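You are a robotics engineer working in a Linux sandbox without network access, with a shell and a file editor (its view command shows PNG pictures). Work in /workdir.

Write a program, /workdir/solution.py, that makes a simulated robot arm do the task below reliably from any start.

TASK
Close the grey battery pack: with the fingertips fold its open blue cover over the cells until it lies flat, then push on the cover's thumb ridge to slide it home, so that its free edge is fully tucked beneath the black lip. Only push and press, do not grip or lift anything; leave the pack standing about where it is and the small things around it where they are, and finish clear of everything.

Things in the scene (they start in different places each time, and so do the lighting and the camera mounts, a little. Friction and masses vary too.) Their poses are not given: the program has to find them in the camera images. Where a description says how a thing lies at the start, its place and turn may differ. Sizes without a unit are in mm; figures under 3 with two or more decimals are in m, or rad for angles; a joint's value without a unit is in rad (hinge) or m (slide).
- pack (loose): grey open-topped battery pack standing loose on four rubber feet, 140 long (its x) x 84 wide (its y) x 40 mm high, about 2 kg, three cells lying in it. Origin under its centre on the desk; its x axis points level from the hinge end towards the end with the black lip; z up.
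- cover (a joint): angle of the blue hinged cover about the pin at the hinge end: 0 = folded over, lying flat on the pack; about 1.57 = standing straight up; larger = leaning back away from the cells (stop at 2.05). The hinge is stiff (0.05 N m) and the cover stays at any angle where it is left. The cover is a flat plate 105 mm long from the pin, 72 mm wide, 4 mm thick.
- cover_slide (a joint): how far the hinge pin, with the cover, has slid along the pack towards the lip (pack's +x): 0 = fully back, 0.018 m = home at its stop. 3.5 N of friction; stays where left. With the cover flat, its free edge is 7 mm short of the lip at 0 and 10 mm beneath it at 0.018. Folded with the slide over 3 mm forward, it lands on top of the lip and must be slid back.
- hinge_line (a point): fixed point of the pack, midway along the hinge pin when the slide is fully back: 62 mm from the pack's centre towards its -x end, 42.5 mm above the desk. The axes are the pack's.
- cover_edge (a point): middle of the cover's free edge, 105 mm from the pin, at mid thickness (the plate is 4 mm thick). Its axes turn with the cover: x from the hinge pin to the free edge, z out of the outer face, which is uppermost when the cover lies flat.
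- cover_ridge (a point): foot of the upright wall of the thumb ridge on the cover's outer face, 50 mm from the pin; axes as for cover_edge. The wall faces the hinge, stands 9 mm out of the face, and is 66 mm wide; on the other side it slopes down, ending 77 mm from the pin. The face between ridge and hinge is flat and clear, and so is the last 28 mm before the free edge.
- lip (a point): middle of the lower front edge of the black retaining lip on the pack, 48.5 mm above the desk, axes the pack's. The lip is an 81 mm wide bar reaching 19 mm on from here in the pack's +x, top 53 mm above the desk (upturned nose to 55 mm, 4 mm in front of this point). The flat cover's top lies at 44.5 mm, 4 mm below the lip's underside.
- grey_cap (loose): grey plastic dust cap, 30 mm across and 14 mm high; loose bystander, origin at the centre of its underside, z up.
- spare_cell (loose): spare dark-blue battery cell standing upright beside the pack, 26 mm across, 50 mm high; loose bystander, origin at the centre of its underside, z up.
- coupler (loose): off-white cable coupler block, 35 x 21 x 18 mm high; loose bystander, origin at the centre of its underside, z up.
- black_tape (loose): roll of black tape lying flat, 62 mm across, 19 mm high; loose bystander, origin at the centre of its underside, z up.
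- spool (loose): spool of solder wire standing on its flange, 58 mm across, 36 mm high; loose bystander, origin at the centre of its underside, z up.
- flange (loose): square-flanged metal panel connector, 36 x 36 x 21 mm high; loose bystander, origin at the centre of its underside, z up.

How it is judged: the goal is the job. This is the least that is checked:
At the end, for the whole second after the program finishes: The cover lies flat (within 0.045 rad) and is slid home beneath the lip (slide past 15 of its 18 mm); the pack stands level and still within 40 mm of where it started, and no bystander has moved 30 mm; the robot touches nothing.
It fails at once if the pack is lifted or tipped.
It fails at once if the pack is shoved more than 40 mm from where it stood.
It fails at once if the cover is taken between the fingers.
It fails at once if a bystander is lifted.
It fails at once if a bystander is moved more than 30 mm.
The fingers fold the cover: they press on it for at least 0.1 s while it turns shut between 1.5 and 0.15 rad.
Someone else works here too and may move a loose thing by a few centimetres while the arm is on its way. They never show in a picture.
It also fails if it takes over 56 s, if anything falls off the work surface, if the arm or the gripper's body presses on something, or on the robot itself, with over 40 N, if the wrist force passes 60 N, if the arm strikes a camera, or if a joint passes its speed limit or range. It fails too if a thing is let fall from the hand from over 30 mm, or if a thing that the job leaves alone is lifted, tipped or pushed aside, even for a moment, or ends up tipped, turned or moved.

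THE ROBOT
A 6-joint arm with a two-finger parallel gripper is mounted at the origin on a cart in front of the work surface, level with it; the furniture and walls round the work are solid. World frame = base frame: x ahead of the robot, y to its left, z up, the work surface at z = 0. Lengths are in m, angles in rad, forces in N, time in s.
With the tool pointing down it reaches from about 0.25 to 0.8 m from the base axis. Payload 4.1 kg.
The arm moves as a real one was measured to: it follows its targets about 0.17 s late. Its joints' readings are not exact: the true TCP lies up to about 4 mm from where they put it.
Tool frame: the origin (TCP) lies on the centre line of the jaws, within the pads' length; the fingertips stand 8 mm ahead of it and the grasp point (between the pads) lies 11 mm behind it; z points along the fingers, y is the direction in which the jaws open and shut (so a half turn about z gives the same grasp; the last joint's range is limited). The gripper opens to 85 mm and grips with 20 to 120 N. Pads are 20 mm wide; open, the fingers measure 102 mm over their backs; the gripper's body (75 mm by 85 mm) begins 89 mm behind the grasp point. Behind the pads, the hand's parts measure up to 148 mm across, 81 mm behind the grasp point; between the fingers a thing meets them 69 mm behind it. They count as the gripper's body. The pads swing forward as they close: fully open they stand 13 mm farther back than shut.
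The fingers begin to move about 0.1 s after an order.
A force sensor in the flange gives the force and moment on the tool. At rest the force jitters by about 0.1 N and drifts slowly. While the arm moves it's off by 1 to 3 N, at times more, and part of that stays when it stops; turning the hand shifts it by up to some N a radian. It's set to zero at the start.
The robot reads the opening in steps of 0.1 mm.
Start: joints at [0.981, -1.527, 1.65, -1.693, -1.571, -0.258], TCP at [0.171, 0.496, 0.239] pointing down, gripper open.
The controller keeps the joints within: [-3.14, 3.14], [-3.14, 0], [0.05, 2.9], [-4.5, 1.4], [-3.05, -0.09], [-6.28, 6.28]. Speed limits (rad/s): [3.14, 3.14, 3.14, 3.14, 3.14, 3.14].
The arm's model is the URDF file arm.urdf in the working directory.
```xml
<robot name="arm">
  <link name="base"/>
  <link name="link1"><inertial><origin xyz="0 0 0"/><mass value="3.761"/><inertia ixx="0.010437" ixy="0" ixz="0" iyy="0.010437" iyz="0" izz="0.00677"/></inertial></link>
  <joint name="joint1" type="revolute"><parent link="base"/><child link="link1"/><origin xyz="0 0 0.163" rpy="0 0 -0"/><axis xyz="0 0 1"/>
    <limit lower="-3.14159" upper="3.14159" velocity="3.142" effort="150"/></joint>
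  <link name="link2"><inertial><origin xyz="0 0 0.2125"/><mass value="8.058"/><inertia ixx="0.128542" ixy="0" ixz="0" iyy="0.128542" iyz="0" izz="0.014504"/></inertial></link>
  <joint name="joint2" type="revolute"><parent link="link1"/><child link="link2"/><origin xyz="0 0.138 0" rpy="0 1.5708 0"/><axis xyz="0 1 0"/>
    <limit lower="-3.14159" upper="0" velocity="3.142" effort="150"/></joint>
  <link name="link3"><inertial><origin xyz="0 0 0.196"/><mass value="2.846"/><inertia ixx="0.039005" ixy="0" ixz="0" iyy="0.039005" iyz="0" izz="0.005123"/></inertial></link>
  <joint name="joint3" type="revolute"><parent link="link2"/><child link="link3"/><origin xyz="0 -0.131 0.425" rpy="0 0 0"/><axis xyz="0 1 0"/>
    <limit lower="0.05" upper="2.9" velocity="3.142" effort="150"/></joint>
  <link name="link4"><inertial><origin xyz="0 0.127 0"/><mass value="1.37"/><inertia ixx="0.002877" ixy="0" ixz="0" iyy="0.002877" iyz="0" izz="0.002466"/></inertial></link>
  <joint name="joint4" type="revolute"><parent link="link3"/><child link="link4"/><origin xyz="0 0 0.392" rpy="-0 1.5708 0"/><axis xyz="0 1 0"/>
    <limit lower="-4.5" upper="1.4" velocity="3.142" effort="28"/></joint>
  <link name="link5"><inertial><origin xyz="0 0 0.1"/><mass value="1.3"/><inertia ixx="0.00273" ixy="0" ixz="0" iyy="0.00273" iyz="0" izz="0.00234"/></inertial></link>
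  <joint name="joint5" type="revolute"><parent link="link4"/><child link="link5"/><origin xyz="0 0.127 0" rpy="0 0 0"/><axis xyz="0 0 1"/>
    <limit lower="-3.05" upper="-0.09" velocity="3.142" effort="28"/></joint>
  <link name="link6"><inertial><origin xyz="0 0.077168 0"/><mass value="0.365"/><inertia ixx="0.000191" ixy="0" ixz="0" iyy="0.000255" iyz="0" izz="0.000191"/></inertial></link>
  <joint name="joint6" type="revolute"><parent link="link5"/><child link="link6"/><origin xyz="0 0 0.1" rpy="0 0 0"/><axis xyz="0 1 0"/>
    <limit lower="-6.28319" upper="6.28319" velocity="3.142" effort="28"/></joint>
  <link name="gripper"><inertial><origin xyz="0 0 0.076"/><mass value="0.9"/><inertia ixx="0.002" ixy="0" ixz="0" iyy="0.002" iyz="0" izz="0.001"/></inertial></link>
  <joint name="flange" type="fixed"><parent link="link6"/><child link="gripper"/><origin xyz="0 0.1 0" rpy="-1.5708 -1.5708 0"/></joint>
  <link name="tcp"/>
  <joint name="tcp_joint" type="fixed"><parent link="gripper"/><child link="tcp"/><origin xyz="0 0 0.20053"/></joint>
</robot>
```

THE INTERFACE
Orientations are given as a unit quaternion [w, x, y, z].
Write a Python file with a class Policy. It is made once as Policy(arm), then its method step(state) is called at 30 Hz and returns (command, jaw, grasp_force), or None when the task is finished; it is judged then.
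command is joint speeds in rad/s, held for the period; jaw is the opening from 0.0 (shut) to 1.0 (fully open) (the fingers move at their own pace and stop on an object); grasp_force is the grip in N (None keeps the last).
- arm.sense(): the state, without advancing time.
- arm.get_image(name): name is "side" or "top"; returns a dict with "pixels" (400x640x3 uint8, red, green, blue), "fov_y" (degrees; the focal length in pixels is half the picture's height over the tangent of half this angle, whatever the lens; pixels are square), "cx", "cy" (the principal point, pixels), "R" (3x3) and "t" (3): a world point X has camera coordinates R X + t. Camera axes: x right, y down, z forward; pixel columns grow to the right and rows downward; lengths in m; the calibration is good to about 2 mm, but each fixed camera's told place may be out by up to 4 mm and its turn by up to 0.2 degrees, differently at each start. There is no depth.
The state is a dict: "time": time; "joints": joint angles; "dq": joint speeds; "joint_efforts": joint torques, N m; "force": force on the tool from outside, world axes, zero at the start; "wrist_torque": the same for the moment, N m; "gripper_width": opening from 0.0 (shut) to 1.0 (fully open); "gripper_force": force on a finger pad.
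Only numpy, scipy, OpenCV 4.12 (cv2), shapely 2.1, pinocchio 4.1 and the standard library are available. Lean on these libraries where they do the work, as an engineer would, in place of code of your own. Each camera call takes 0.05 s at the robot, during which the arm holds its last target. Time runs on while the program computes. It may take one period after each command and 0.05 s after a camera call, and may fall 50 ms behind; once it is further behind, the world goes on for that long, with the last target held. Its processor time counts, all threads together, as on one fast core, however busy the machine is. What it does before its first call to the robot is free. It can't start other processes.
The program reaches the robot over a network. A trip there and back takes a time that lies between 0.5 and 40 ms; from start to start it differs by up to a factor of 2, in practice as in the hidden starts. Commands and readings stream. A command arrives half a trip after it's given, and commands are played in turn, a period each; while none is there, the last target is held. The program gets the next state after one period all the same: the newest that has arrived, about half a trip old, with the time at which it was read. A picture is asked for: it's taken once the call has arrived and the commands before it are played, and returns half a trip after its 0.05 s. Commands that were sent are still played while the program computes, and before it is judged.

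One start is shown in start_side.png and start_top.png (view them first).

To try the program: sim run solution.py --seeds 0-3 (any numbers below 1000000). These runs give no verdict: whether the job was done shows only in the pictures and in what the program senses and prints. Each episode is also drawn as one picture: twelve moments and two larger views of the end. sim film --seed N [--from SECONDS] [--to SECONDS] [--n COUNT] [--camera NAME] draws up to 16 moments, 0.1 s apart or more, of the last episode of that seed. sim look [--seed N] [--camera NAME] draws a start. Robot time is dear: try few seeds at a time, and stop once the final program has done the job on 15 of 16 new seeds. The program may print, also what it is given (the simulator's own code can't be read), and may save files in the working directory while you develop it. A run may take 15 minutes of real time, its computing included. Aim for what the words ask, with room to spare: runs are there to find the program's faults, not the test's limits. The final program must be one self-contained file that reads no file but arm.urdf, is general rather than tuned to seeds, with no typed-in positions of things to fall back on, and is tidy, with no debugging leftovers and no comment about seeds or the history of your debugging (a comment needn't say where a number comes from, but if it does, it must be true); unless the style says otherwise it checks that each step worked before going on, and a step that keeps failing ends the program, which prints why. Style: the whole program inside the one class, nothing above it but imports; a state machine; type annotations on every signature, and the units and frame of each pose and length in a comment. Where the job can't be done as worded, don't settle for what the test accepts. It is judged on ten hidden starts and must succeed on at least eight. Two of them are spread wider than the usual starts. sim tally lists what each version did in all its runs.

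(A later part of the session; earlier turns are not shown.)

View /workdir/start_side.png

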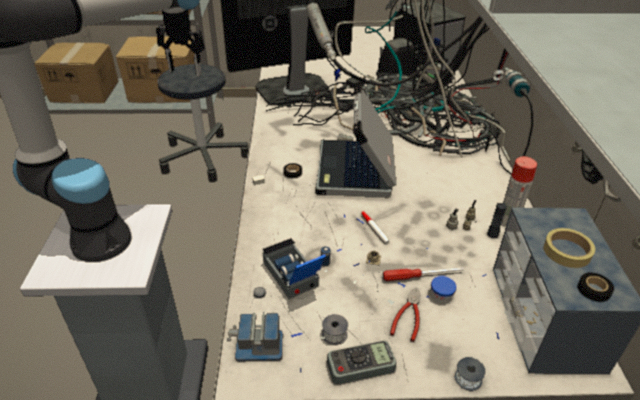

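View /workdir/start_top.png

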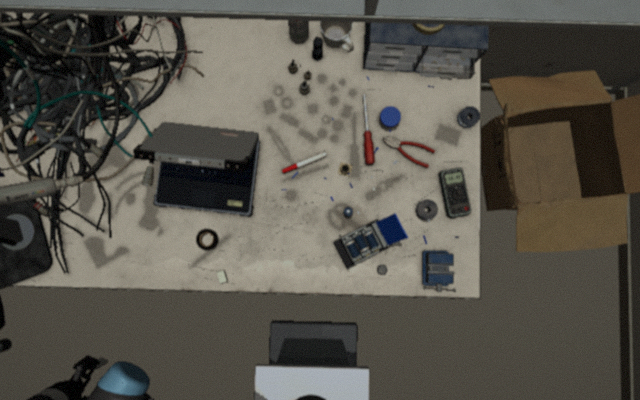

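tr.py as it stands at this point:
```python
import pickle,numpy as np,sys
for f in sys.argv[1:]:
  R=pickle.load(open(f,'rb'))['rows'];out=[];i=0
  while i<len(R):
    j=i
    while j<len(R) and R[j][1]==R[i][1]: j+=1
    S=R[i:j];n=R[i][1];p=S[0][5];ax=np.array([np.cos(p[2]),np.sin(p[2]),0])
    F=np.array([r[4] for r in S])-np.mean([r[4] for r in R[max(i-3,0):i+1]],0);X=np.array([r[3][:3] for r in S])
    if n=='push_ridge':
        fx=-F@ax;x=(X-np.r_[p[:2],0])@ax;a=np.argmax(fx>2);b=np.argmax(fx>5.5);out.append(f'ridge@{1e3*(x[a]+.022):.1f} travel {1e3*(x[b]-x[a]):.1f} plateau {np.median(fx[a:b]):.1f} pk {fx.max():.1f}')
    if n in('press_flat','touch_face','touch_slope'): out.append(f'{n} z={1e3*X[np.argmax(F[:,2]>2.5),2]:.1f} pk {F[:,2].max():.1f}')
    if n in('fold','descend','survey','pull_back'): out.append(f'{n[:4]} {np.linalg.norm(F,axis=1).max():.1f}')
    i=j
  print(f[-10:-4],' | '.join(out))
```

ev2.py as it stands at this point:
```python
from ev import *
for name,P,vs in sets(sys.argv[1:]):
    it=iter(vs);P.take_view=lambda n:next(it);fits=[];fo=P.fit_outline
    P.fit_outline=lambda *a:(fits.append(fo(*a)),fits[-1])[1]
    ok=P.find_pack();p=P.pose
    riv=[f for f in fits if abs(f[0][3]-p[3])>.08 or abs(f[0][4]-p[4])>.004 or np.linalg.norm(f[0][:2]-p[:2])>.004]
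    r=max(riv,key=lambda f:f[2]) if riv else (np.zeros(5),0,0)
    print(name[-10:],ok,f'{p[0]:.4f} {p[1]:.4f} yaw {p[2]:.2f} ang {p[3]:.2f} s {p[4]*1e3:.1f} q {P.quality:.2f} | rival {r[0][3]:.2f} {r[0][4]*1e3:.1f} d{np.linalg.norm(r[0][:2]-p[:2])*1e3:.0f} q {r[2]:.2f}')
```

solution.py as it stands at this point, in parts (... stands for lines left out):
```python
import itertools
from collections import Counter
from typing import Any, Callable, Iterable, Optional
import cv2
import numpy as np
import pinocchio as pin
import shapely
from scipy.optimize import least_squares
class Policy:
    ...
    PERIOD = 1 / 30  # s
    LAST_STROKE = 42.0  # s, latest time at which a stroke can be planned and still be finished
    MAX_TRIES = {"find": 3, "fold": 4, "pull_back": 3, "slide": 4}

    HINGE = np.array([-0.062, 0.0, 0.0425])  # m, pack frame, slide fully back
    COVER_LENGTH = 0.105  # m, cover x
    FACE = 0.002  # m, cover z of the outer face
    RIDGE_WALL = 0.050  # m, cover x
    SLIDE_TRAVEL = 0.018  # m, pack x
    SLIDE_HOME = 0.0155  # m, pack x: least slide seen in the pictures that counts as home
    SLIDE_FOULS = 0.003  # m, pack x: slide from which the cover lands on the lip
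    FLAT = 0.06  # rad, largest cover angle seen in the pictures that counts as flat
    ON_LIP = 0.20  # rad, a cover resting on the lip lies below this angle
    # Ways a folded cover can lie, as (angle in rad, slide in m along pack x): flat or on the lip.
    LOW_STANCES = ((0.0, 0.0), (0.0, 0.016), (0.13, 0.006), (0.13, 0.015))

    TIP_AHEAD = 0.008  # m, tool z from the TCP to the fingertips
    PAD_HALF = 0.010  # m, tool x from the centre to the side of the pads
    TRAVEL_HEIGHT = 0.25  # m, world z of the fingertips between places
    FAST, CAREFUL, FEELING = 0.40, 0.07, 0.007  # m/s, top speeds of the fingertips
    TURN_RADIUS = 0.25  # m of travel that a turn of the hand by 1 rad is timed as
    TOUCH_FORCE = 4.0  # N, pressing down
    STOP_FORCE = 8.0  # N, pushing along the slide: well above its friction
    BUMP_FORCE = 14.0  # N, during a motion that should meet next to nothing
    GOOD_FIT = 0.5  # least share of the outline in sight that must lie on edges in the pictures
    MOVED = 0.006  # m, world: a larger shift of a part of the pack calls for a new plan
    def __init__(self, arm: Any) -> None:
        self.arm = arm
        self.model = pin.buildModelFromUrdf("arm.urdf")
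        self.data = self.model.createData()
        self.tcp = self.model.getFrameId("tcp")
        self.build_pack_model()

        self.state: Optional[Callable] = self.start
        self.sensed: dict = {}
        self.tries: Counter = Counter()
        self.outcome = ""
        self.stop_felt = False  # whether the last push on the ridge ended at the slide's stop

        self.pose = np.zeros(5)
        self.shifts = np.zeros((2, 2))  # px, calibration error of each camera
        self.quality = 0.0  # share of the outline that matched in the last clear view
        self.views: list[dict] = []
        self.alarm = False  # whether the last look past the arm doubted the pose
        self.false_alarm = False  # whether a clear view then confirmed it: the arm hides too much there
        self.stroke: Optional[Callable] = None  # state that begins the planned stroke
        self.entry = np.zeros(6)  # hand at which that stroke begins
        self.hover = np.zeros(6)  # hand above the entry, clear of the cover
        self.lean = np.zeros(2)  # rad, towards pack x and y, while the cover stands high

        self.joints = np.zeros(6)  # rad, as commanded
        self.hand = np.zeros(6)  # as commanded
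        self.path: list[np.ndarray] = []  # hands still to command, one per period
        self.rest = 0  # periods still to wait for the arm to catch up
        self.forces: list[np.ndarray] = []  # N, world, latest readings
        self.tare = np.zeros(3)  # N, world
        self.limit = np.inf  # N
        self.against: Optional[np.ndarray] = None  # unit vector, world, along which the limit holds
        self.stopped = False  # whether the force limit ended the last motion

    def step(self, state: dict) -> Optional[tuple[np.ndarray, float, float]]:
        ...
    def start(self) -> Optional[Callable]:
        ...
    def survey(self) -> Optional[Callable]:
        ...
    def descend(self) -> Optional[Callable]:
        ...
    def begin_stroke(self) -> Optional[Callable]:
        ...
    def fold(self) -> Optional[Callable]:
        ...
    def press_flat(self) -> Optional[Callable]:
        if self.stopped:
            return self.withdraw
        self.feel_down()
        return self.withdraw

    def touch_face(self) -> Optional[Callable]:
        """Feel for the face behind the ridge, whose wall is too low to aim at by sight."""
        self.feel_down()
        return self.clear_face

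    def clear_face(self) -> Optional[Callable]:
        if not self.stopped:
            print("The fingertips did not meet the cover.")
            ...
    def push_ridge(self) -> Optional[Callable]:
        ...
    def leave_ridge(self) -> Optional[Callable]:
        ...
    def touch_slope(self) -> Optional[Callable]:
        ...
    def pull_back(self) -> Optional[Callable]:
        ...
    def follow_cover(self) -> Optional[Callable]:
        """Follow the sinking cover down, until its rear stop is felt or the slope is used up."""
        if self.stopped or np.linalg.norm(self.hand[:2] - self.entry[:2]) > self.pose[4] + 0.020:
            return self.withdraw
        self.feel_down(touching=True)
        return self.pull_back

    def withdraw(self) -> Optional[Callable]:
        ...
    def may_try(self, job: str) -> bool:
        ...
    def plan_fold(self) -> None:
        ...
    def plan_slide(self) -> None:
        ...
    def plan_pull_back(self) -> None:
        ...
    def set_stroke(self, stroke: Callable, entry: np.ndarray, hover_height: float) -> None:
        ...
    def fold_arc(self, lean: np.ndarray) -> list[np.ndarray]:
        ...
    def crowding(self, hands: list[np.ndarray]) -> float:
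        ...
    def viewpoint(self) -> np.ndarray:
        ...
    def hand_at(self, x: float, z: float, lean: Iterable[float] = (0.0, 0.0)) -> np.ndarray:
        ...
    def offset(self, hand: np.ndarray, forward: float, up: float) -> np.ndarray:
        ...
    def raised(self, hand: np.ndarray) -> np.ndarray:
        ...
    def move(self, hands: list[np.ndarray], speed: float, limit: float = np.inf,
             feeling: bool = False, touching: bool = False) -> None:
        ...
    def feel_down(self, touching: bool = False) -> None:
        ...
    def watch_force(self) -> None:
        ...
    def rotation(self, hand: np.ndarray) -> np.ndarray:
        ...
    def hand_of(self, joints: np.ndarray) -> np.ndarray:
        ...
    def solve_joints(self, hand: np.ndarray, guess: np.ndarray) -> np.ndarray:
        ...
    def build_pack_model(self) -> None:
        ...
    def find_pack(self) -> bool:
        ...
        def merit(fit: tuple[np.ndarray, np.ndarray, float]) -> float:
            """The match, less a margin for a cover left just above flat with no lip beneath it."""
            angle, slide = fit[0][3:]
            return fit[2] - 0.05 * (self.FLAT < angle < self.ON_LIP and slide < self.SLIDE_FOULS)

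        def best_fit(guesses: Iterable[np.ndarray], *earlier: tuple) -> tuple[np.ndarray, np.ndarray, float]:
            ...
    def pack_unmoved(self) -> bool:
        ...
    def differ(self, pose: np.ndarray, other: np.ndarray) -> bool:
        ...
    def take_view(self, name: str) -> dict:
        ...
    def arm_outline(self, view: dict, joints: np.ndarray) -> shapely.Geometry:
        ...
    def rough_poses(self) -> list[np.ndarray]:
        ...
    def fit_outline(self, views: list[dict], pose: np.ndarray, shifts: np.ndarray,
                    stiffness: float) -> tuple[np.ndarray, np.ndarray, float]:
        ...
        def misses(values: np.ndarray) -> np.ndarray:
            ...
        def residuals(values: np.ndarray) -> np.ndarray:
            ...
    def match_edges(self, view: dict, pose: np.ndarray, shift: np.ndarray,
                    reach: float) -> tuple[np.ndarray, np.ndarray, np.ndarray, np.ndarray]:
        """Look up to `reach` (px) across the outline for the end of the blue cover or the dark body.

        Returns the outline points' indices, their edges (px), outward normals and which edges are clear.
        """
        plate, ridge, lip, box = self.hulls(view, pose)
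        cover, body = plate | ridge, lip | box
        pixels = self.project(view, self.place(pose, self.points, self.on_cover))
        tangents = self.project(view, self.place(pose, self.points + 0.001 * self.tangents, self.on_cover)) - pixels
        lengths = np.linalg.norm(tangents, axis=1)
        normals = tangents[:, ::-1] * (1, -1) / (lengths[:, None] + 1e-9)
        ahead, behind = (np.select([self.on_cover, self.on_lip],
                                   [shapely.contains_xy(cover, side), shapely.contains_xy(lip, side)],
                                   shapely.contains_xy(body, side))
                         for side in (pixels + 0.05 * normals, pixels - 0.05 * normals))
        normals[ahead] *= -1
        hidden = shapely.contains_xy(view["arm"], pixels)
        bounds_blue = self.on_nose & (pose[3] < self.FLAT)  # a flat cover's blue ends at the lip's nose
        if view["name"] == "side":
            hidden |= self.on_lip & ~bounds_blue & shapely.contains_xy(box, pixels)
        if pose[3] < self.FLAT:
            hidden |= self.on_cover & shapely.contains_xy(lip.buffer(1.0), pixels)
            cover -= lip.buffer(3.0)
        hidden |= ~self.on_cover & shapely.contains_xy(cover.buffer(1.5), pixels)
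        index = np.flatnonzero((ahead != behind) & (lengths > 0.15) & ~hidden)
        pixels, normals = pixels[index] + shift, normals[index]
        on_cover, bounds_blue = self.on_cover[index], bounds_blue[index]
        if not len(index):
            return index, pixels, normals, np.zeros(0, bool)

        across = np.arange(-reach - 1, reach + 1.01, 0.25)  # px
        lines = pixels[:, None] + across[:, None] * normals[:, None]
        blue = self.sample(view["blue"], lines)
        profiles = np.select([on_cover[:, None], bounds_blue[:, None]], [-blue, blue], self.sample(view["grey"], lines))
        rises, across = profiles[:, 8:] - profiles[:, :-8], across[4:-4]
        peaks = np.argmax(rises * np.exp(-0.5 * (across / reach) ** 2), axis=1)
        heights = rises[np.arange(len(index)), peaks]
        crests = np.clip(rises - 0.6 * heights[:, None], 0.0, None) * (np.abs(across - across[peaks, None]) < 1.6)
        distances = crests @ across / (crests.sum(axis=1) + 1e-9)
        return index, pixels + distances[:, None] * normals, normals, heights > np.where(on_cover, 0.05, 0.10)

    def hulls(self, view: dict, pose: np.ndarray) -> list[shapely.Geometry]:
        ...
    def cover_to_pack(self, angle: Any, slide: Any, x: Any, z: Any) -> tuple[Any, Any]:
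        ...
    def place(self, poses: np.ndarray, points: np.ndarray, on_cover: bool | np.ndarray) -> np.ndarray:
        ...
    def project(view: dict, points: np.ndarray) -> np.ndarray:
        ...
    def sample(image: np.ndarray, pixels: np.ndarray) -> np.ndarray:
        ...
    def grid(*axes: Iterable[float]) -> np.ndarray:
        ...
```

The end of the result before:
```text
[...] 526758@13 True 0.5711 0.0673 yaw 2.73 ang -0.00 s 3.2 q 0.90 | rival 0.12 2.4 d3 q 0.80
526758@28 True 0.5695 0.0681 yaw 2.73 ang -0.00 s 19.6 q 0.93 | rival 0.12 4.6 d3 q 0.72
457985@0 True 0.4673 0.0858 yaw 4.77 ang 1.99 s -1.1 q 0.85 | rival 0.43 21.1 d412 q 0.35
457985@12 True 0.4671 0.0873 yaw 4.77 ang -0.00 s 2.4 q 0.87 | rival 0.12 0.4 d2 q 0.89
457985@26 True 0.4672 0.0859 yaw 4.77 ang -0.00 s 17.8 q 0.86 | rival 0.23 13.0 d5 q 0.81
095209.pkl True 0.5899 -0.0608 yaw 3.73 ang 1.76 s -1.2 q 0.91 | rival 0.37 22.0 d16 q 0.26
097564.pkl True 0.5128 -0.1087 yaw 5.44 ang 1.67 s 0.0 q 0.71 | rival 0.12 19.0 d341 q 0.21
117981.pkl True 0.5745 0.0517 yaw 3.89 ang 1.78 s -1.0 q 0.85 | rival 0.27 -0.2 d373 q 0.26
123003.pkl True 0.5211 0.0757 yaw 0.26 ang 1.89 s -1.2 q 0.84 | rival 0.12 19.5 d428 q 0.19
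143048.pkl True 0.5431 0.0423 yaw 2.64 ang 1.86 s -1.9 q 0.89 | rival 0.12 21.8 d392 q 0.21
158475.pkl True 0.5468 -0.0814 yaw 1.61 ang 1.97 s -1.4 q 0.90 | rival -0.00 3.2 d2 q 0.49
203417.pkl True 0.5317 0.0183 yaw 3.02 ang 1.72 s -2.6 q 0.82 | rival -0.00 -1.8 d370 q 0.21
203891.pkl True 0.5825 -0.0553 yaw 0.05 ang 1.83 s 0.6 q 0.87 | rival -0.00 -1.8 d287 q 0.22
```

```bash
cd /workdir; python3 - <<'E'
s=open('solution.py').read()
def rep(a,b):
    global s
    assert s.count(a)==1,a
    s=s.replace(a,b)
rep('''        bounds_blue = self.on_nose & (pose[3] < self.FLAT)  # a flat cover's blue ends at the lip's nose
''','''        tucked = pose[3] < self.FLAT and pose[4] > self.SLIDE_TRAVEL / 2
        bounds_blue = self.on_nose & tucked  # the blue of a cover beneath the lip ends at the nose
''')
rep('''            """The match, less a margin for a cover left just above flat with no lip beneath it."""
            angle, slide = fit[0][3:]
            return fit[2] - 0.05 * (self.FLAT < angle < self.ON_LIP and slide < self.SLIDE_FOULS)
''','''            """The match, with margins for the views in which flat and raised look alike."""
            angle, slide = fit[0][3:]
            agrees_with_touch = self.felt_flat and angle < self.FLAT
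            unsupported = self.FLAT < angle < self.ON_LIP and slide < self.SLIDE_FOULS
            return fit[2] + 0.12 * agrees_with_touch - 0.05 * unsupported
''')
rep('''        self.stop_felt = False ''','''        self.felt_flat = False  # whether, by touch, the cover has come down past the lip
        self.stop_felt = False ''')
rep('''        self.feel_down()
        return self.withdraw
''','''        self.feel_down()
        return self.check_press

    def check_press(self) -> Optional[Callable]:
        self.felt_flat = self.stopped and self.hand[2] < self.PRESSED_FLAT
        return self.withdraw
''')
rep('''self.pose[4] + 0.020:
            return self.withdraw''','''self.pose[4] + 0.020:
            self.felt_flat = self.stopped
            return self.withdraw''')
rep('''    # Ways a folded''','''    PRESSED_FLAT = 0.0515  # m, world z: a cover on the lip stops the folding fingertips above this
    # Ways a folded''')
rep("SLIDE_HOME = 0.0155","SLIDE_HOME = 0.015")
open('solution.py','w').write(s)
E
export OMP_NUM_THREADS=1 OPENBLAS_NUM_THREADS=1; python3 tr.py old/*.pkl | grep -o '^[0-9]*\|press_flat z=[0-9.]*' | tr '\n' ' '; echo
F=(old/*.pkl); python3 ev2.py ${F[@]:0:7} >o1 & python3 ev2.py ${F[@]:7:5} >o2 & python3 ev2.py ${F[@]:12} > o3 & python3 ev2.py data/*.pkl >o4; wait; cat o1 o2 o3 | grep -v 'ang 1\.'; sort -k12,12n o4 | head -6; grep -c True o4
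```

```text
757235 press_flat z=49.1 025692 press_flat z=46.3 348303 press_flat z=48.6 223176 press_flat z=45.4 536034 press_flat z=46.6 813574 press_flat z=49.3 190370 press_flat z=56.5 235088 press_flat z=56.0 270006 press_flat z=47.7 609557 press_flat z=56.0 262916 press_flat z=56.5 333936 press_flat z=47.7 183937 press_flat z=47.0 929799 press_flat z=48.1 668664 press_flat z=47.8 578708 press_flat z=48.2 526758 press_flat z=47.0 457985 press_flat z=46.3 
757235@13 True 0.5651 0.0794 yaw 3.53 ang -0.00 s 1.5 q 0.93 | rival 0.12 1.8 d2 q 0.81
757235@27 True 0.5634 0.0788 yaw 3.53 ang 0.00 s 17.2 q 0.92 | rival 0.33 17.4 d4 q 0.67
025692@13 True 0.5617 -0.0834 yaw 0.80 ang -0.00 s 3.1 q 0.92 | rival 0.12 5.2 d2 q 0.79
025692@26 True 0.5623 -0.0828 yaw 0.80 ang -0.00 s 20.3 q 0.91 | rival 0.12 4.8 d3 q 0.68
025692@30 True 0.5622 -0.0829 yaw 0.80 ang -0.00 s 20.3 q 0.90 | rival 0.12 4.9 d3 q 0.68
025692@33 True 0.5623 -0.0828 yaw 0.80 ang -0.00 s 20.2 q 0.90 | rival 0.12 4.9 d3 q 0.69
025692@37 True 0.5621 -0.0829 yaw 0.80 ang -0.00 s 20.1 q 0.90 | rival 0.12 4.9 d3 q 0.67
348303@11 True 0.4786 -0.0324 yaw 4.33 ang -0.00 s 2.5 q 0.95 | rival 0.12 2.3 d1 q 0.94
348303@25 True 0.4778 -0.0342 yaw 4.33 ang -0.00 s 17.7 q 0.96 | rival 0.24 6.9 d3 q 0.73
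223176@13 True 0.5639 -0.0574 yaw 1.13 ang -0.00 s 4.4 q 0.90 | rival 0.12 2.3 d3 q 0.78
223176@25 True 0.5647 -0.0559 yaw 1.13 ang -0.00 s 20.2 q 0.89 | rival 0.00 -0.5 d1 q 0.72
536034@12 True 0.6237 -0.0928 yaw 0.52 ang -0.00 s 3.3 q 0.92 | rival 0.12 3.8 d2 q 0.72
536034@26 True 0.6252 -0.0919 yaw 0.52 ang -0.00 s 18.9 q 0.90 | rival 0.12 2.7 d2 q 0.64
813574@12 True 0.5450 -0.0998 yaw 3.05 ang 0.00 s 2.1 q 0.91 | rival 0.12 2.0 d2 q 0.83
813574@26 True 0.5439 -0.0998 yaw 3.06 ang 0.00 s 18.7 q 0.90 | rival 0.12 4.4 d2 q 0.69
813574@30 True 0.5439 -0.0998 yaw 3.06 ang 0.00 s 18.7 q 0.90 | rival 0.12 4.4 d2 q 0.69
813574@40 True 0.5439 -0.0999 yaw 3.06 ang 0.00 s 18.6 q 0.89 | rival 0.12 4.4 d2 q 0.69
190370@18 True 0.4791 -0.0325 yaw 4.33 ang 0.15 s 5.9 q 0.96 | rival 0.00 4.6 d2 q 0.93
190370@28 True 0.4793 -0.0328 yaw 4.34 ang 0.12 s 5.1 q 0.96 | rival 0.00 4.5 d1 q 0.94
190370@38 True 0.4786 -0.0324 yaw 4.33 ang -0.00 s 1.7 q 0.96 | rival 0.12 1.3 d2 q 0.94
190370@53 True 0.4778 -0.0342 yaw 4.33 ang -0.00 s 17.7 q 0.97 | rival 0.24 6.9 d3 q 0.72
235088@11 True 0.6241 -0.0928 yaw 0.51 ang 0.98 s 10.0 q 0.92 | rival 1.17 5.9 d316 q 0.28
235088@19 True 0.6237 -0.0927 yaw 0.52 ang 0.12 s 11.2 q 0.93 | rival 0.00 4.2 d7 q 0.64
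235088@29 True 0.6243 -0.0928 yaw 0.52 ang 0.12 s 6.1 q 0.94 | rival 0.00 4.4 d2 q 0.75
235088@40 True 0.6236 -0.0929 yaw 0.52 ang -0.00 s 3.0 q 0.92 | rival 0.12 3.4 d2 q 0.72
235088@54 True 0.6251 -0.0919 yaw 0.52 ang -0.00 s 19.1 q 0.91 | rival 0.12 2.7 d2 q 0.65
270006@17 True 0.4949 -0.1632 yaw 5.56 ang -0.00 s 4.0 q 0.91 | rival 0.12 2.8 d2 q 0.81
270006@21 True 0.4949 -0.1632 yaw 5.57 ang -0.00 s 4.0 q 0.91 | rival 0.12 2.9 d2 q 0.82
270006@35 True 0.4969 -0.1649 yaw 5.57 ang 0.00 s 18.4 q 0.90 | rival 0.28 11.6 d4 q 0.58
609557@11 True 0.6241 -0.0928 yaw 0.51 ang 0.98 s 10.0 q 0.92 | rival 1.17 5.9 d316 q 0.28
609557@19 True 0.6237 -0.0927 yaw 0.52 ang 0.12 s 11.2 q 0.93 | rival 0.00 4.2 d7 q 0.64
609557@35 True 0.6236 -0.0929 yaw 0.52 ang -0.00 s 3.1 q 0.92 | rival 0.12 3.5 d2 q 0.72
609557@48 True 0.6251 -0.0919 yaw 0.52 ang -0.00 s 19.0 q 0.91 | rival 0.12 2.8 d2 q 0.64
262916@18 True 0.4790 -0.0326 yaw 4.33 ang 0.15 s 5.9 q 0.97 | rival 0.00 4.7 d2 q 0.93
262916@30 True 0.4786 -0.0324 yaw 4.33 ang -0.00 s 1.6 q 0.96 | rival 0.12 1.3 d2 q 0.94
262916@44 True 0.4779 -0.0342 yaw 4.33 ang -0.00 s 17.6 q 0.96 | rival 0.24 6.9 d3 q 0.72
333936@12 True 0.5115 -0.1080 yaw 5.43 ang 0.00 s 3.3 q 0.91 | rival 0.12 1.8 d3 q 0.90
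333936@26 True 0.5139 -0.1110 yaw 5.43 ang 0.00 s 17.6 q 0.85 | rival 0.13 14.6 d3 q 0.68
183937@12 True 0.4689 0.1549 yaw 2.49 ang -0.00 s 4.4 q 0.98 | rival 0.12 5.6 d2 q 0.79
183937@26 True 0.4680 0.1559 yaw 2.49 ang 0.00 s 19.9 q 0.95 | rival 0.12 3.2 d2 q 0.72
929799@13 True 0.5676 -0.1230 yaw 2.39 ang -0.00 s 2.4 q 0.92 | rival 0.12 3.8 d2 q 0.79
929799@28 True 0.5672 -0.1223 yaw 2.39 ang 0.00 s 19.3 q 0.90 | rival 0.12 20.8 d2 q 0.73
668664@12 True 0.6069 -0.1257 yaw 5.11 ang 0.12 s 0.9 q 0.89 | rival 0.00 4.5 d4 q 0.82
668664@27 True 0.6086 -0.1253 yaw 5.14 ang 0.00 s 18.2 q 0.83 | rival 0.25 8.5 d3 q 0.70
578708@13 True 0.5758 0.0522 yaw 3.89 ang 0.00 s 2.2 q 0.91 | rival 0.12 -0.1 d4 q 0.91
578708@28 True 0.5744 0.0509 yaw 3.89 ang 0.00 s 17.3 q 0.94 | rival 0.26 15.8 d3 q 0.69
526758@13 True 0.5702 0.0676 yaw 2.73 ang -0.00 s 2.2 q 0.96 | rival 0.12 2.5 d2 q 0.80
526758@28 True 0.5695 0.0681 yaw 2.73 ang -0.00 s 19.6 q 0.93 | rival 0.12 4.6 d3 q 0.72
457985@12 True 0.4671 0.0878 yaw 4.77 ang -0.00 s 2.8 q 0.87 | rival 0.12 -0.3 d4 q 0.88
457985@26 True 0.4672 0.0859 yaw 4.77 ang -0.00 s 17.8 q 0.86 | rival 0.23 13.0 d5 q 0.81
378942.pkl True 0.6062 -0.1237 yaw 5.13 ang 1.70 s -3.0 q 0.67 | rival 0.19 -1.8 d238 q 0.23
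097564.pkl True 0.5128 -0.1087 yaw 5.44 ang 1.67 s 0.0 q 0.71 | rival 0.12 19.0 d341 q 0.21
295947.pkl True 0.5648 -0.1243 yaw 2.41 ang 1.91 s -1.1 q 0.78 | rival -0.00 -3.0 d357 q 0.29
357130.pkl True 0.5077 -0.1305 yaw 2.41 ang 1.86 s -1.4 q 0.79 | rival -0.00 -3.0 d381 q 0.26
203417.pkl True 0.5317 0.0183 yaw 3.02 ang 1.72 s -2.6 q 0.82 | rival -0.00 -2.1 d370 q 0.25
228008.pkl True 0.4520 0.0290 yaw 4.24 ang 1.74 s 0.1 q 0.82 | rival 0.27 -1.3 d448 q 0.27
42
```

```bash
cd /workdir; sed -i 's/PRESSED_FLAT = 0.0515/PRESSED_FLAT = 0.052/' solution.py; cat solution.py logger.txt induce.txt > dev_lip.py; sim run solution.py --seeds 100,40 | grep -v drawn;  sim run dev_lip.py --seeds 102 | grep -v 'fit \|check \|^      [0-9.]* [a-z_0-9]* $'
```

```text
seed 100: ran (28.01 s, 1.91 s of it while the program computed)
  peaks (forces smoothed over 0.04 s; joint_speed as a share of its limit): {'wrist_N': 11.86, 'joint_speed': 0.38}
  printed:
    0.0 s: pack at [0.467 0.086] m, yaw 4.77 rad, cover at 1.987 rad, slide -1.1 mm
    12.1 s: pack at [0.467 0.088] m, yaw 4.77 rad, cover at -0.000 rad, slide 2.9 mm
    25.8 s: pack at [0.467 0.086] m, yaw 4.77 rad, cover at -0.000 rad, slide 17.9 mm
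    Done: the cover lies flat and is slid home.
seed 40: ran (28.46 s, 1.74 s of it while the program computed)
  peaks (forces smoothed over 0.04 s; joint_speed as a share of its limit): {'wrist_N': 12.6, 'joint_speed': 0.42}
  printed:
    0.0 s: pack at [ 0.606 -0.124] m, yaw 5.13 rad, cover at 1.702 rad, slide -3.0 mm
    11.9 s: pack at [ 0.607 -0.122] m, yaw 5.14 rad, cover at 0.000 rad, slide 4.6 mm
    26.3 s: pack at [ 0.609 -0.125] m, yaw 5.13 rad, cover at 0.000 rad, slide 18.2 mm
    Done: the cover lies flat and is slid home.
2 run
seed 102: ran (50.19 s, 2.94 s of it while the program computed)
  peaks (forces smoothed over 0.04 s; joint_speed as a share of its limit): {'wrist_N': 12.64, 'joint_speed': 0.42}
  printed:
    10.7 s: pack at [0.538 0.012] m, yaw 5.31 rad, cover at 0.982 rad, slide 9.4 mm
      14.3 fold [0. 0.]
    18.8 s: pack at [0.537 0.012] m, yaw 5.30 rad, cover at 0.158 rad, slide 10.0 mm
    33.9 s: pack at [0.538 0.012] m, yaw 5.31 rad, cover at -0.000 rad, slide 0.4 mm
    48.2 s: pack at [0.539 0.011] m, yaw 5.31 rad, cover at -0.000 rad, slide 17.5 mm
    Done: the cover lies flat and is slid home.
    logs/r1799221958003142162.pkl
seed 102 drawn, picture: /workdir/pics/film_71_102.png
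1 run
```

```bash
cd /workdir; md5sum solution.py; sim run solution.py --seeds 200-215 | tee final.txt | grep -v 'drawn\|printed'
```

```text
696c0a0822d2ffdc031817a4d0629b2e  solution.py
seed 200: ran (29.5 s, 1.91 s of it while the program computed)
  peaks (forces smoothed over 0.04 s; joint_speed as a share of its limit): {'wrist_N': 10.62, 'joint_speed': 0.41}
    0.0 s: pack at [ 0.596 -0.038] m, yaw 2.06 rad, cover at 1.800 rad, slide -2.6 mm
    12.7 s: pack at [ 0.599 -0.04 ] m, yaw 2.04 rad, cover at -0.000 rad, slide 1.7 mm
    27.3 s: pack at [ 0.598 -0.039] m, yaw 2.03 rad, cover at 0.000 rad, slide 18.7 mm
    Done: the cover lies flat and is slid home.
seed 201: ran (28.0 s, 1.49 s of it while the program computed)
  peaks (forces smoothed over 0.04 s; joint_speed as a share of its limit): {'wrist_N': 13.31, 'joint_speed': 0.31}
    0.0 s: pack at [0.561 0.047] m, yaw 6.18 rad, cover at 1.880 rad, slide 0.0 mm
    12.5 s: pack at [0.56  0.047] m, yaw 6.17 rad, cover at 0.000 rad, slide 3.1 mm
    26.0 s: pack at [0.562 0.047] m, yaw 6.17 rad, cover at 0.000 rad, slide 18.3 mm
    Done: the cover lies flat and is slid home.
seed 202: ran (29.08 s, 1.88 s of it while the program computed)
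  peaks (forces smoothed over 0.04 s; joint_speed as a share of its limit): {'wrist_N': 11.06, 'joint_speed': 0.45}
    0.0 s: pack at [0.543 0.037] m, yaw 2.39 rad, cover at 1.749 rad, slide -2.5 mm
    12.2 s: pack at [0.545 0.036] m, yaw 2.38 rad, cover at -0.000 rad, slide 2.3 mm
    26.8 s: pack at [0.544 0.037] m, yaw 2.38 rad, cover at 0.000 rad, slide 18.6 mm
    Done: the cover lies flat and is slid home.
seed 203: ran (33.46 s, 2.23 s of it while the program computed)
  peaks (forces smoothed over 0.04 s; joint_speed as a share of its limit): {'wrist_N': 10.99, 'joint_speed': 0.48}
    0.0 s: pack at [ 0.547 -0.105] m, yaw 2.67 rad, cover at 1.761 rad, slide 9.6 mm
    The pack seems to have been moved: looking again.
    5.8 s: pack at [ 0.547 -0.105] m, yaw 2.68 rad, cover at 1.761 rad, slide 9.3 mm
    17.1 s: pack at [ 0.54  -0.102] m, yaw 2.67 rad, cover at -0.000 rad, slide 3.7 mm
    31.5 s: pack at [ 0.539 -0.101] m, yaw 2.66 rad, cover at 0.000 rad, slide 19.5 mm
    Done: the cover lies flat and is slid home.
seed 204: ran (29.02 s, 1.76 s of it while the program computed)
  peaks (forces smoothed over 0.04 s; joint_speed as a share of its limit): {'wrist_N': 15.0, 'joint_speed': 0.32}
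    0.0 s: pack at [0.495 0.119] m, yaw 5.98 rad, cover at 1.655 rad, slide -1.3 mm
    13.1 s: pack at [0.495 0.119] m, yaw 5.98 rad, cover at 0.000 rad, slide 0.8 mm
    26.9 s: pack at [0.496 0.119] m, yaw 5.98 rad, cover at -0.000 rad, slide 17.9 mm
    Done: the cover lies flat and is slid home.
seed 205: ran (28.92 s, 1.39 s of it while the program computed)
  peaks (forces smoothed over 0.04 s; joint_speed as a share of its limit): {'wrist_N': 10.9, 'joint_speed': 0.35}
    0.0 s: pack at [ 0.609 -0.14 ] m, yaw 0.87 rad, cover at 1.796 rad, slide -1.4 mm
    12.6 s: pack at [ 0.608 -0.141] m, yaw 0.87 rad, cover at -0.000 rad, slide -0.1 mm
    27.0 s: pack at [ 0.609 -0.14 ] m, yaw 0.88 rad, cover at -0.000 rad, slide 18.6 mm
    Done: the cover lies flat and is slid home.
seed 206: ran (28.69 s, 1.31 s of it while the program computed)
  peaks (forces smoothed over 0.04 s; joint_speed as a share of its limit): {'wrist_N': 14.27, 'joint_speed': 0.3}
    0.0 s: pack at [ 0.584 -0.105] m, yaw 6.10 rad, cover at 1.956 rad, slide 0.3 mm
    12.7 s: pack at [ 0.582 -0.105] m, yaw 6.10 rad, cover at -0.000 rad, slide 3.0 mm
    26.7 s: pack at [ 0.585 -0.106] m, yaw 6.10 rad, cover at -0.000 rad, slide 18.8 mm
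    Done: the cover lies flat and is slid home.
seed 207: ran (33.49 s, 2.11 s of it while the program computed)
  peaks (forces smoothed over 0.04 s; joint_speed as a share of its limit): {'wrist_N': 10.46, 'joint_speed': 0.55}
    0.0 s: pack at [0.595 0.035] m, yaw 4.36 rad, cover at 1.927 rad, slide 7.8 mm
    The pack seems to have been moved: looking again.
    4.8 s: pack at [0.595 0.035] m, yaw 4.36 rad, cover at 1.924 rad, slide 7.6 mm
    16.8 s: pack at [0.594 0.028] m, yaw 4.36 rad, cover at -0.000 rad, slide 2.7 mm
    31.4 s: pack at [0.593 0.027] m, yaw 4.37 rad, cover at -0.000 rad, slide 19.2 mm
    Done: the cover lies flat and is slid home.
seed 208: ran (28.04 s, 1.63 s of it while the program computed)
  peaks (forces smoothed over 0.04 s; joint_speed as a share of its limit): {'wrist_N': 10.97, 'joint_speed': 0.33}
    0.0 s: pack at [0.467 0.173] m, yaw 4.16 rad, cover at 1.690 rad, slide -1.9 mm
    10.9 s: pack at [0.467 0.175] m, yaw 4.17 rad, cover at 0.000 rad, slide 2.1 mm
    25.9 s: pack at [0.465 0.173] m, yaw 4.16 rad, cover at 0.000 rad, slide 16.9 mm
    Done: the cover lies flat and is slid home.
seed 209: ran (29.02 s, 1.52 s of it while the program computed)
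  peaks (forces smoothed over 0.04 s; joint_speed as a share of its limit): {'wrist_N': 11.35, 'joint_speed': 0.42}
    0.0 s: pack at [ 0.598 -0.116] m, yaw 2.21 rad, cover at 1.697 rad, slide 0.1 mm
    12.5 s: pack at [ 0.599 -0.116] m, yaw 2.20 rad, cover at -0.000 rad, slide 2.4 mm
    26.9 s: pack at [ 0.599 -0.116] m, yaw 2.20 rad, cover at 0.000 rad, slide 20.0 mm
    Done: the cover lies flat and is slid home.
seed 210: ran (29.39 s, 1.62 s of it while the program computed)
  peaks (forces smoothed over 0.04 s; joint_speed as a share of its limit): {'wrist_N': 15.15, 'joint_speed': 0.42}
    0.0 s: pack at [ 0.488 -0.088] m, yaw 0.15 rad, cover at 1.646 rad, slide -1.1 mm
    13.1 s: pack at [ 0.487 -0.088] m, yaw 0.14 rad, cover at 0.000 rad, slide 2.1 mm
    27.2 s: pack at [ 0.488 -0.088] m, yaw 0.14 rad, cover at 0.000 rad, slide 18.2 mm
    Done: the cover lies flat and is slid home.
seed 211: ran (28.99 s, 1.59 s of it while the program computed)
  peaks (forces smoothed over 0.04 s; joint_speed as a share of its limit): {'wrist_N': 8.92, 'joint_speed': 0.47}
    0.0 s: pack at [ 0.521 -0.027] m, yaw 2.53 rad, cover at 1.784 rad, slide -1.0 mm
    12.5 s: pack at [ 0.522 -0.028] m, yaw 2.53 rad, cover at -0.000 rad, slide 1.6 mm
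    26.9 s: pack at [ 0.52  -0.027] m, yaw 2.53 rad, cover at -0.000 rad, slide 18.5 mm
    Done: the cover lies flat and is slid home.
seed 212: ran (28.87 s, 1.2 s of it while the program computed)
  peaks (forces smoothed over 0.04 s; joint_speed as a share of its limit): {'wrist_N': 11.37, 'joint_speed': 0.3}
    0.0 s: pack at [0.596 0.004] m, yaw 3.42 rad, cover at 1.656 rad, slide 1.4 mm
    12.1 s: pack at [0.596 0.003] m, yaw 3.43 rad, cover at 0.000 rad, slide 2.2 mm
    26.9 s: pack at [0.594 0.003] m, yaw 3.43 rad, cover at 0.000 rad, slide 17.8 mm
    Done: the cover lies flat and is slid home.
seed 213: ran (28.41 s, 1.56 s of it while the program computed)
  peaks (forces smoothed over 0.04 s; joint_speed as a share of its limit): {'wrist_N': 10.58, 'joint_speed': 0.49}
    0.0 s: pack at [0.483 0.075] m, yaw 2.60 rad, cover at 1.789 rad, slide -0.3 mm
    12.2 s: pack at [0.485 0.074] m, yaw 2.60 rad, cover at -0.000 rad, slide 3.1 mm
    26.2 s: pack at [0.484 0.075] m, yaw 2.60 rad, cover at 0.000 rad, slide 18.4 mm
    Done: the cover lies flat and is slid home.
seed 214: ran (29.82 s, 2.21 s of it while the program computed)
  peaks (forces smoothed over 0.04 s; joint_speed as a share of its limit): {'wrist_N': 10.58, 'joint_speed': 0.38}
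    0.0 s: pack at [ 0.622 -0.126] m, yaw 1.80 rad, cover at 1.808 rad, slide -1.0 mm
    12.9 s: pack at [ 0.622 -0.128] m, yaw 1.81 rad, cover at -0.000 rad, slide 2.5 mm
    27.3 s: pack at [ 0.623 -0.128] m, yaw 1.81 rad, cover at 0.000 rad, slide 18.2 mm
    Done: the cover lies flat and is slid home.
seed 215: ran (29.09 s, 1.69 s of it while the program computed)
  peaks (forces smoothed over 0.04 s; joint_speed as a share of its limit): {'wrist_N': 11.02, 'joint_speed': 0.37}
    0.0 s: pack at [ 0.514 -0.108] m, yaw 0.50 rad, cover at 1.914 rad, slide 0.4 mm
    13.4 s: pack at [ 0.513 -0.108] m, yaw 0.50 rad, cover at -0.000 rad, slide 3.0 mm
    26.9 s: pack at [ 0.514 -0.108] m, yaw 0.49 rad, cover at 0.000 rad, slide 19.9 mm
    Done: the cover lies flat and is slid home.
16 run
```

```bash
cd /workdir; python3 - <<'E'
import cv2,numpy as np,re
t=open('final.txt').read()
P=dict(re.findall(r'seed (\d+) drawn, picture: (\S+)',t));T=[]
for s in range(200,216):
    im=cv2.imread(P[str(s)]);x,y=map(float,re.search(rf'seed {s}: .*?pack at \[\s*(\S+)\s+(\S+?)\s*\]',t,re.S).groups())
    u,v=int(300-y*400),int(675+225-(x-.6)*400)
    a=cv2.resize(im[v-60:v+60,u-60:u+60],(300,300),interpolation=cv2.INTER_CUBIC);cv2.putText(a,str(s),(4,20),0,.7,(0,0,255),2)
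    end=cv2.resize(im[675:1125,600:1200],(300,225),interpolation=cv2.INTER_AREA)
    b=np.vstack([cv2.resize(z[75:200,90:215],(150,150),interpolation=cv2.INTER_CUBIC) for z in (im[:225,:300],end)])
    T.append(np.hstack([a,b]))
cv2.imwrite('pics/ends.png',np.vstack([np.hstack(T[i:i+4]) for i in range(0,16,4)]))
E
sim tally | tail -25; md5sum solution.py; awk 'length>120' solution.py; grep -n -i 'seed\|debug' solution.py; sed -n '/# -* vision/,$p' solution.py | head -90
```

View /workdir/pics/ends.png

```text
version 1, grab.py: 12 runs, on seeds 0-11; peak wrist force 0 N, highest fall 0 mm, largest shift of a thing to be left alone 0 mm
version 2, dev.py: 2 runs, on seeds 0-1; peak wrist force 11 N, highest fall 0 mm, largest shift of a thing to be left alone 0 mm
version 3, dev.py: 4 runs, on seeds 2-5; peak wrist force 13 N, highest fall 0 mm, largest shift of a thing to be left alone 0 mm
version 4, dev_lip.py: 2 runs, on seeds 4-5; peak wrist force 30 N, highest fall 0 mm, largest shift of a thing to be left alone 0 mm
version 5, dev_shift.py: 1 runs, on seeds 9; peak wrist force 14 N, highest fall 0 mm, largest shift of a thing to be left alone 0 mm
version 6, dev_lip.py: 2 runs, on seeds 4-5; peak wrist force 13 N, highest fall 0 mm, largest shift of a thing to be left alone 0 mm
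version 7, grab.py: 30 runs, on seeds 12-41; peak wrist force 0 N, highest fall 0 mm, largest shift of a thing to be left alone 0 mm
version 8, dev.py: 6 runs, on seeds 13,18,31,35,40-41; peak wrist force 14 N, highest fall 0 mm, largest shift of a thing to be left alone 0 mm
version 9, solution.py: 8 runs, on seeds 100-107; peak wrist force 15 N, highest fall 0 mm, largest shift of a thing to be left alone 0 mm
version 10, dev.py: 1 runs, on seeds 100; peak wrist force 12 N, highest fall 0 mm, largest shift of a thing to be left alone 0 mm
version 11, solution.py as it stands: 18 runs, on seeds 40,100,200-215; peak wrist force 15 N, highest fall 0 mm, largest shift of a thing to be left alone 0 mm
version 12, dev_lip.py: 1 runs, on seeds 102; peak wrist force 13 N, highest fall 0 mm, largest shift of a thing to be left alone 0 mm
696c0a0822d2ffdc031817a4d0629b2e  solution.py
    # ------------------------------------------------------------------ vision

    def build_pack_model(self) -> None:
        """Four convex parts, and points about 4 mm apart along their edges."""
        plate = self.grid((0.0, self.COVER_LENGTH), (-0.036, 0.036), (-self.FACE, self.FACE))  # m, cover frame
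        ridge = self.grid((self.RIDGE_WALL, 0.077), (-0.033, 0.033), (0.0, 0.011))  # m, cover frame
        ridge[[5, 7], 2] = self.FACE
        lip = self.grid((0.046, 0.069), (-0.0405, 0.0405), (0.040, 0.053))  # m, pack frame
        lip[:4, 2] = (0.052, 0.055, 0.052, 0.055)
        body = self.grid((-0.070, 0.070), (-0.042, 0.042), (0.003, 0.040))  # m, pack frame
        self.parts = [(plate, True), (ridge, True), (lip, False), (body, False)]  # corners, on the cover?
        points, tangents, owners = [], [], []
        for owner, (corners, _) in enumerate(self.parts):
            for i, j in itertools.combinations(range(8), 2):
                if i ^ j in (1, 2, 4):
                    length = np.linalg.norm(corners[j] - corners[i])
                    for point in np.linspace(corners[i], corners[j], int(length / 0.004) + 2)[1:-1]:
                        points.append(point)
                        tangents.append((corners[j] - corners[i]) / length)
                        owners.append(owner)
        self.points, self.tangents = np.array(points), np.array(tangents)
        self.on_cover, self.on_lip = np.array(owners) < 2, np.array(owners) == 2
        self.on_nose = self.on_lip & (self.points[:, 0] < lip[0, 0] + 1e-6)
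        self.trust = np.where(self.on_cover | self.on_nose, 1.0, 0.3)  # shadows blur the outline against the desk

    def find_pack(self) -> bool:
        """Search the whole work area; on success update the pose."""
        self.views = [self.take_view(name) for name in ("top", "side")]

        def merit(fit: tuple[np.ndarray, np.ndarray, float]) -> float:
            """The match, with margins for the views in which flat and raised look alike."""
            angle, slide = fit[0][3:]
            agrees_with_touch = self.felt_flat and angle < self.FLAT
            unsupported = self.FLAT < angle < self.ON_LIP and slide < self.SLIDE_FOULS
            return fit[2] + 0.12 * agrees_with_touch - 0.05 * unsupported

        def best_fit(guesses: Iterable[np.ndarray], *earlier: tuple) -> tuple[np.ndarray, np.ndarray, float]:
            fits = [self.fit_outline(self.views, guess, np.zeros((2, 2)), 0.4) for guess in guesses]
            return max([*earlier, *fits], key=merit)

        fit = best_fit(self.rough_poses(), (self.pose, self.shifts, 0.0))
        fit = best_fit([fit[0] + (0.0, 0.0, turn, 0.0, 0.0) for turn in (-0.1, 0.1)], fit)
        if fit[0][3] < 0.5:
            fit = best_fit([np.r_[fit[0][:3], stance] for stance in self.LOW_STANCES], fit)
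        if fit[2] < self.GOOD_FIT:
            print("The pack was not recognised in the pictures.")
            return False
        self.false_alarm, self.alarm = self.alarm and not self.differ(fit[0], self.pose), False
        self.pose, self.shifts, self.quality = fit
        return True

    def pack_unmoved(self) -> bool:
        """Whether what the arm leaves in sight of the pack is still where the plan has it."""
        if self.false_alarm:
            return True
        views = [self.take_view(name) for name in ("top", "side")]
        pose, _, quality = self.fit_outline(views, self.pose, self.shifts, 6.0)
        self.alarm = quality < 0.75 * self.quality or self.differ(pose, self.pose)
        if self.alarm:
            print("The pack seems to have been moved: looking again.")
        return not self.alarm

    def differ(self, pose: np.ndarray, other: np.ndarray) -> bool:
        """Whether any part of the pack lies elsewhere in the two poses."""
        return any(np.linalg.norm(self.place(pose, corners, moves) - self.place(other, corners, moves), axis=1).mean()
                   > self.MOVED for corners, moves in self.parts)

    def take_view(self, name: str) -> dict:
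        """A camera's calibration and feature images, with colours relative to the bare desk's."""
        shots = [self.arm.get_image(name) for _ in range(2)]
        shot = shots[0]
        rgb = np.mean([each["pixels"] for each in shots], axis=0, dtype=np.float32)
        colours = rgb[::4, ::4].reshape(-1, 3)
        rgb /= np.median(colours[colours.sum(axis=1) >= np.percentile(colours.sum(axis=1), 80)], axis=0)
        view = {"name": name, "R": shot["R"], "t": shot["t"], "centre": np.array([shot["cx"], shot["cy"]]),
                "focal": len(rgb) / 2 / np.tan(np.radians(shot["fov_y"]) / 2), "rgb": rgb,
                "grey": cv2.transform(rgb, np.full((1, 3), 1 / 3)),
                "blue": cv2.transform(rgb, np.array([[-0.5, -0.5, 1.0]]))}
        view["arm"] = self.arm_outline(view, self.joints)
        return view

    def arm_outline(self, view: dict, joints: np.ndarray) -> shapely.Geometry:
        """The pixels that the arm may cover at `joints` (rad)."""
        pin.framesForwardKinematics(self.model, self.data, joints)
        tool = self.data.oMf[self.tcp]
        # Balls as (centre in m, world; radius in m); the arm is the hulls of consecutive ones.
        links = [(self.data.oMi[i].translation, 0.07) for i in range(2, 7)]
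        links += [(tool.act(np.array([0.0, 0.0, -0.2])), 0.06), (tool.act(np.array([0.0, 0.0, -0.11])), 0.05)]
        fingers = [(tool.act(np.array([0.0, y, z])), radius)
                   for y, z, radius in ((-0.045, -0.08, 0.03), (0.045, -0.08, 0.03), (0.0, -0.003, 0.02))]
```

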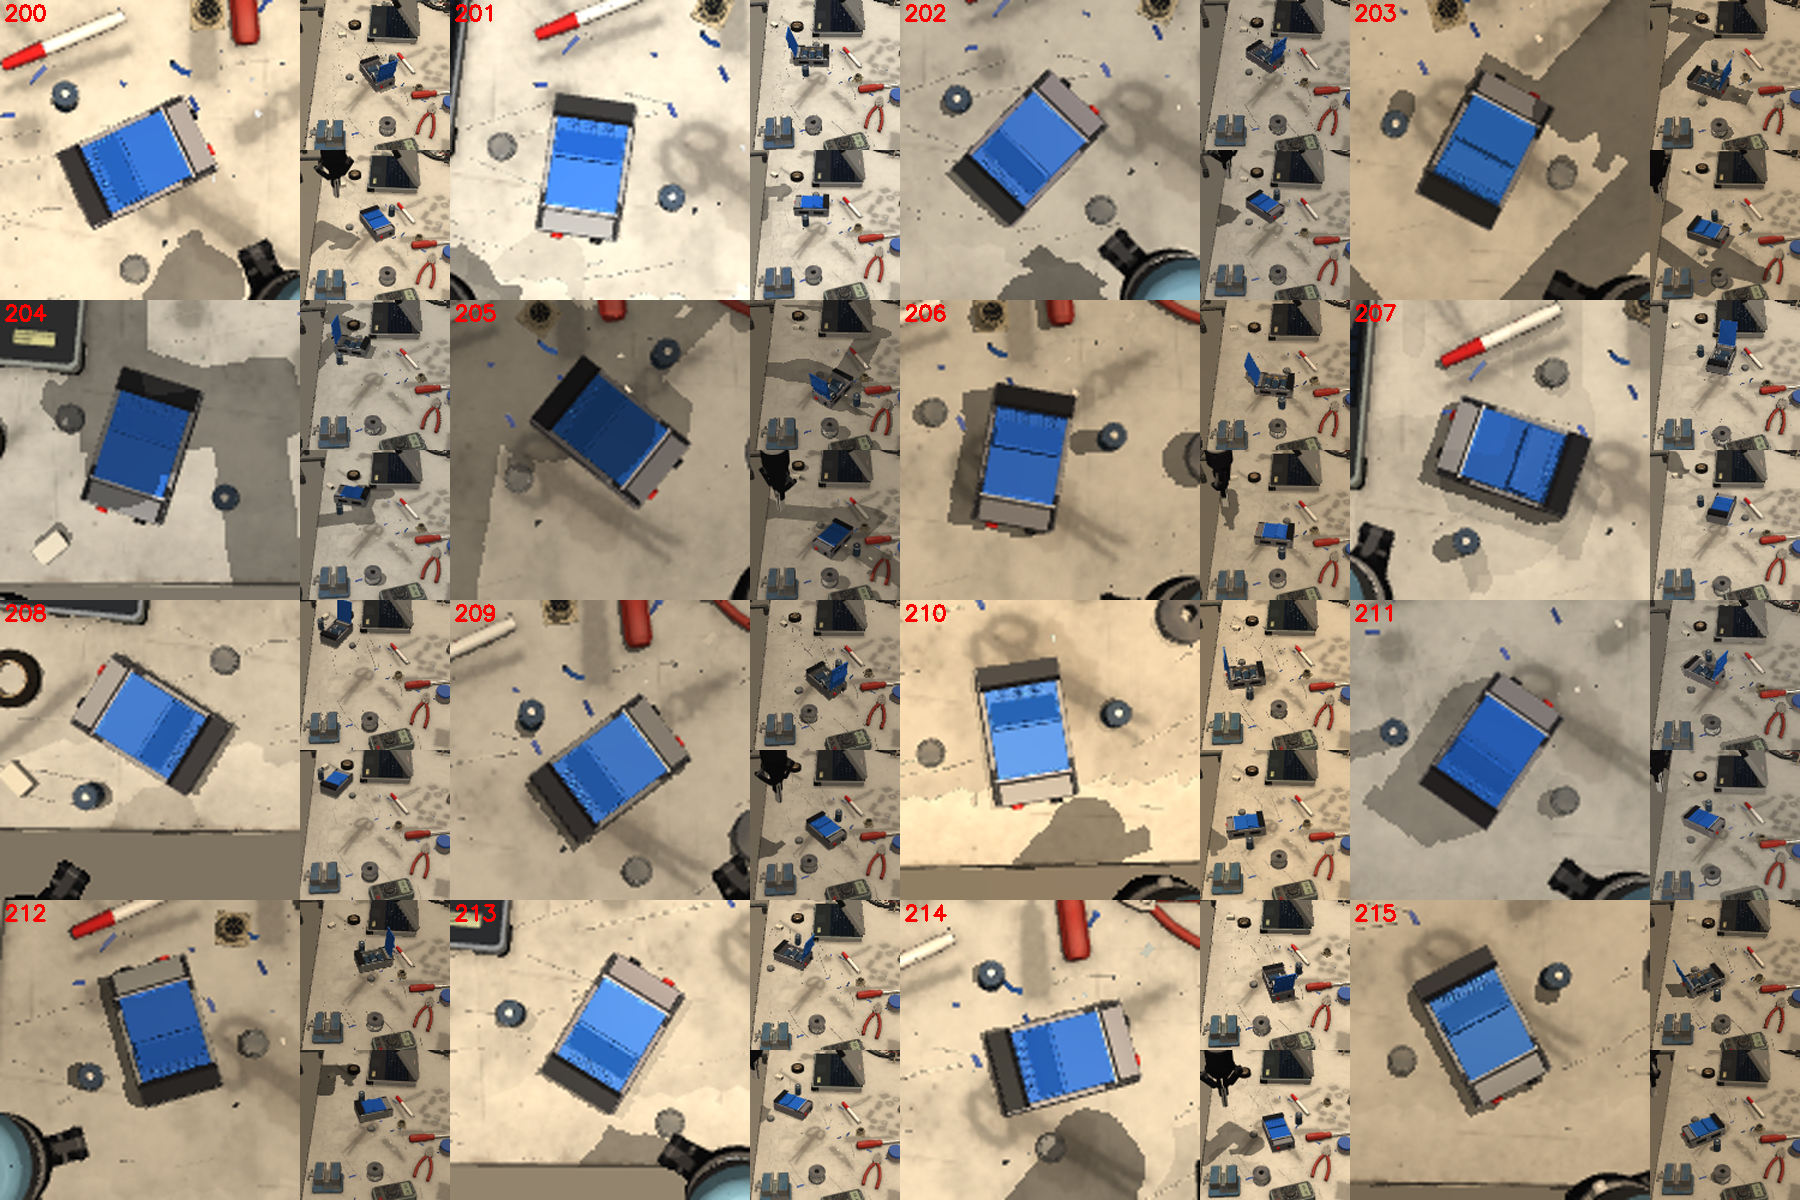

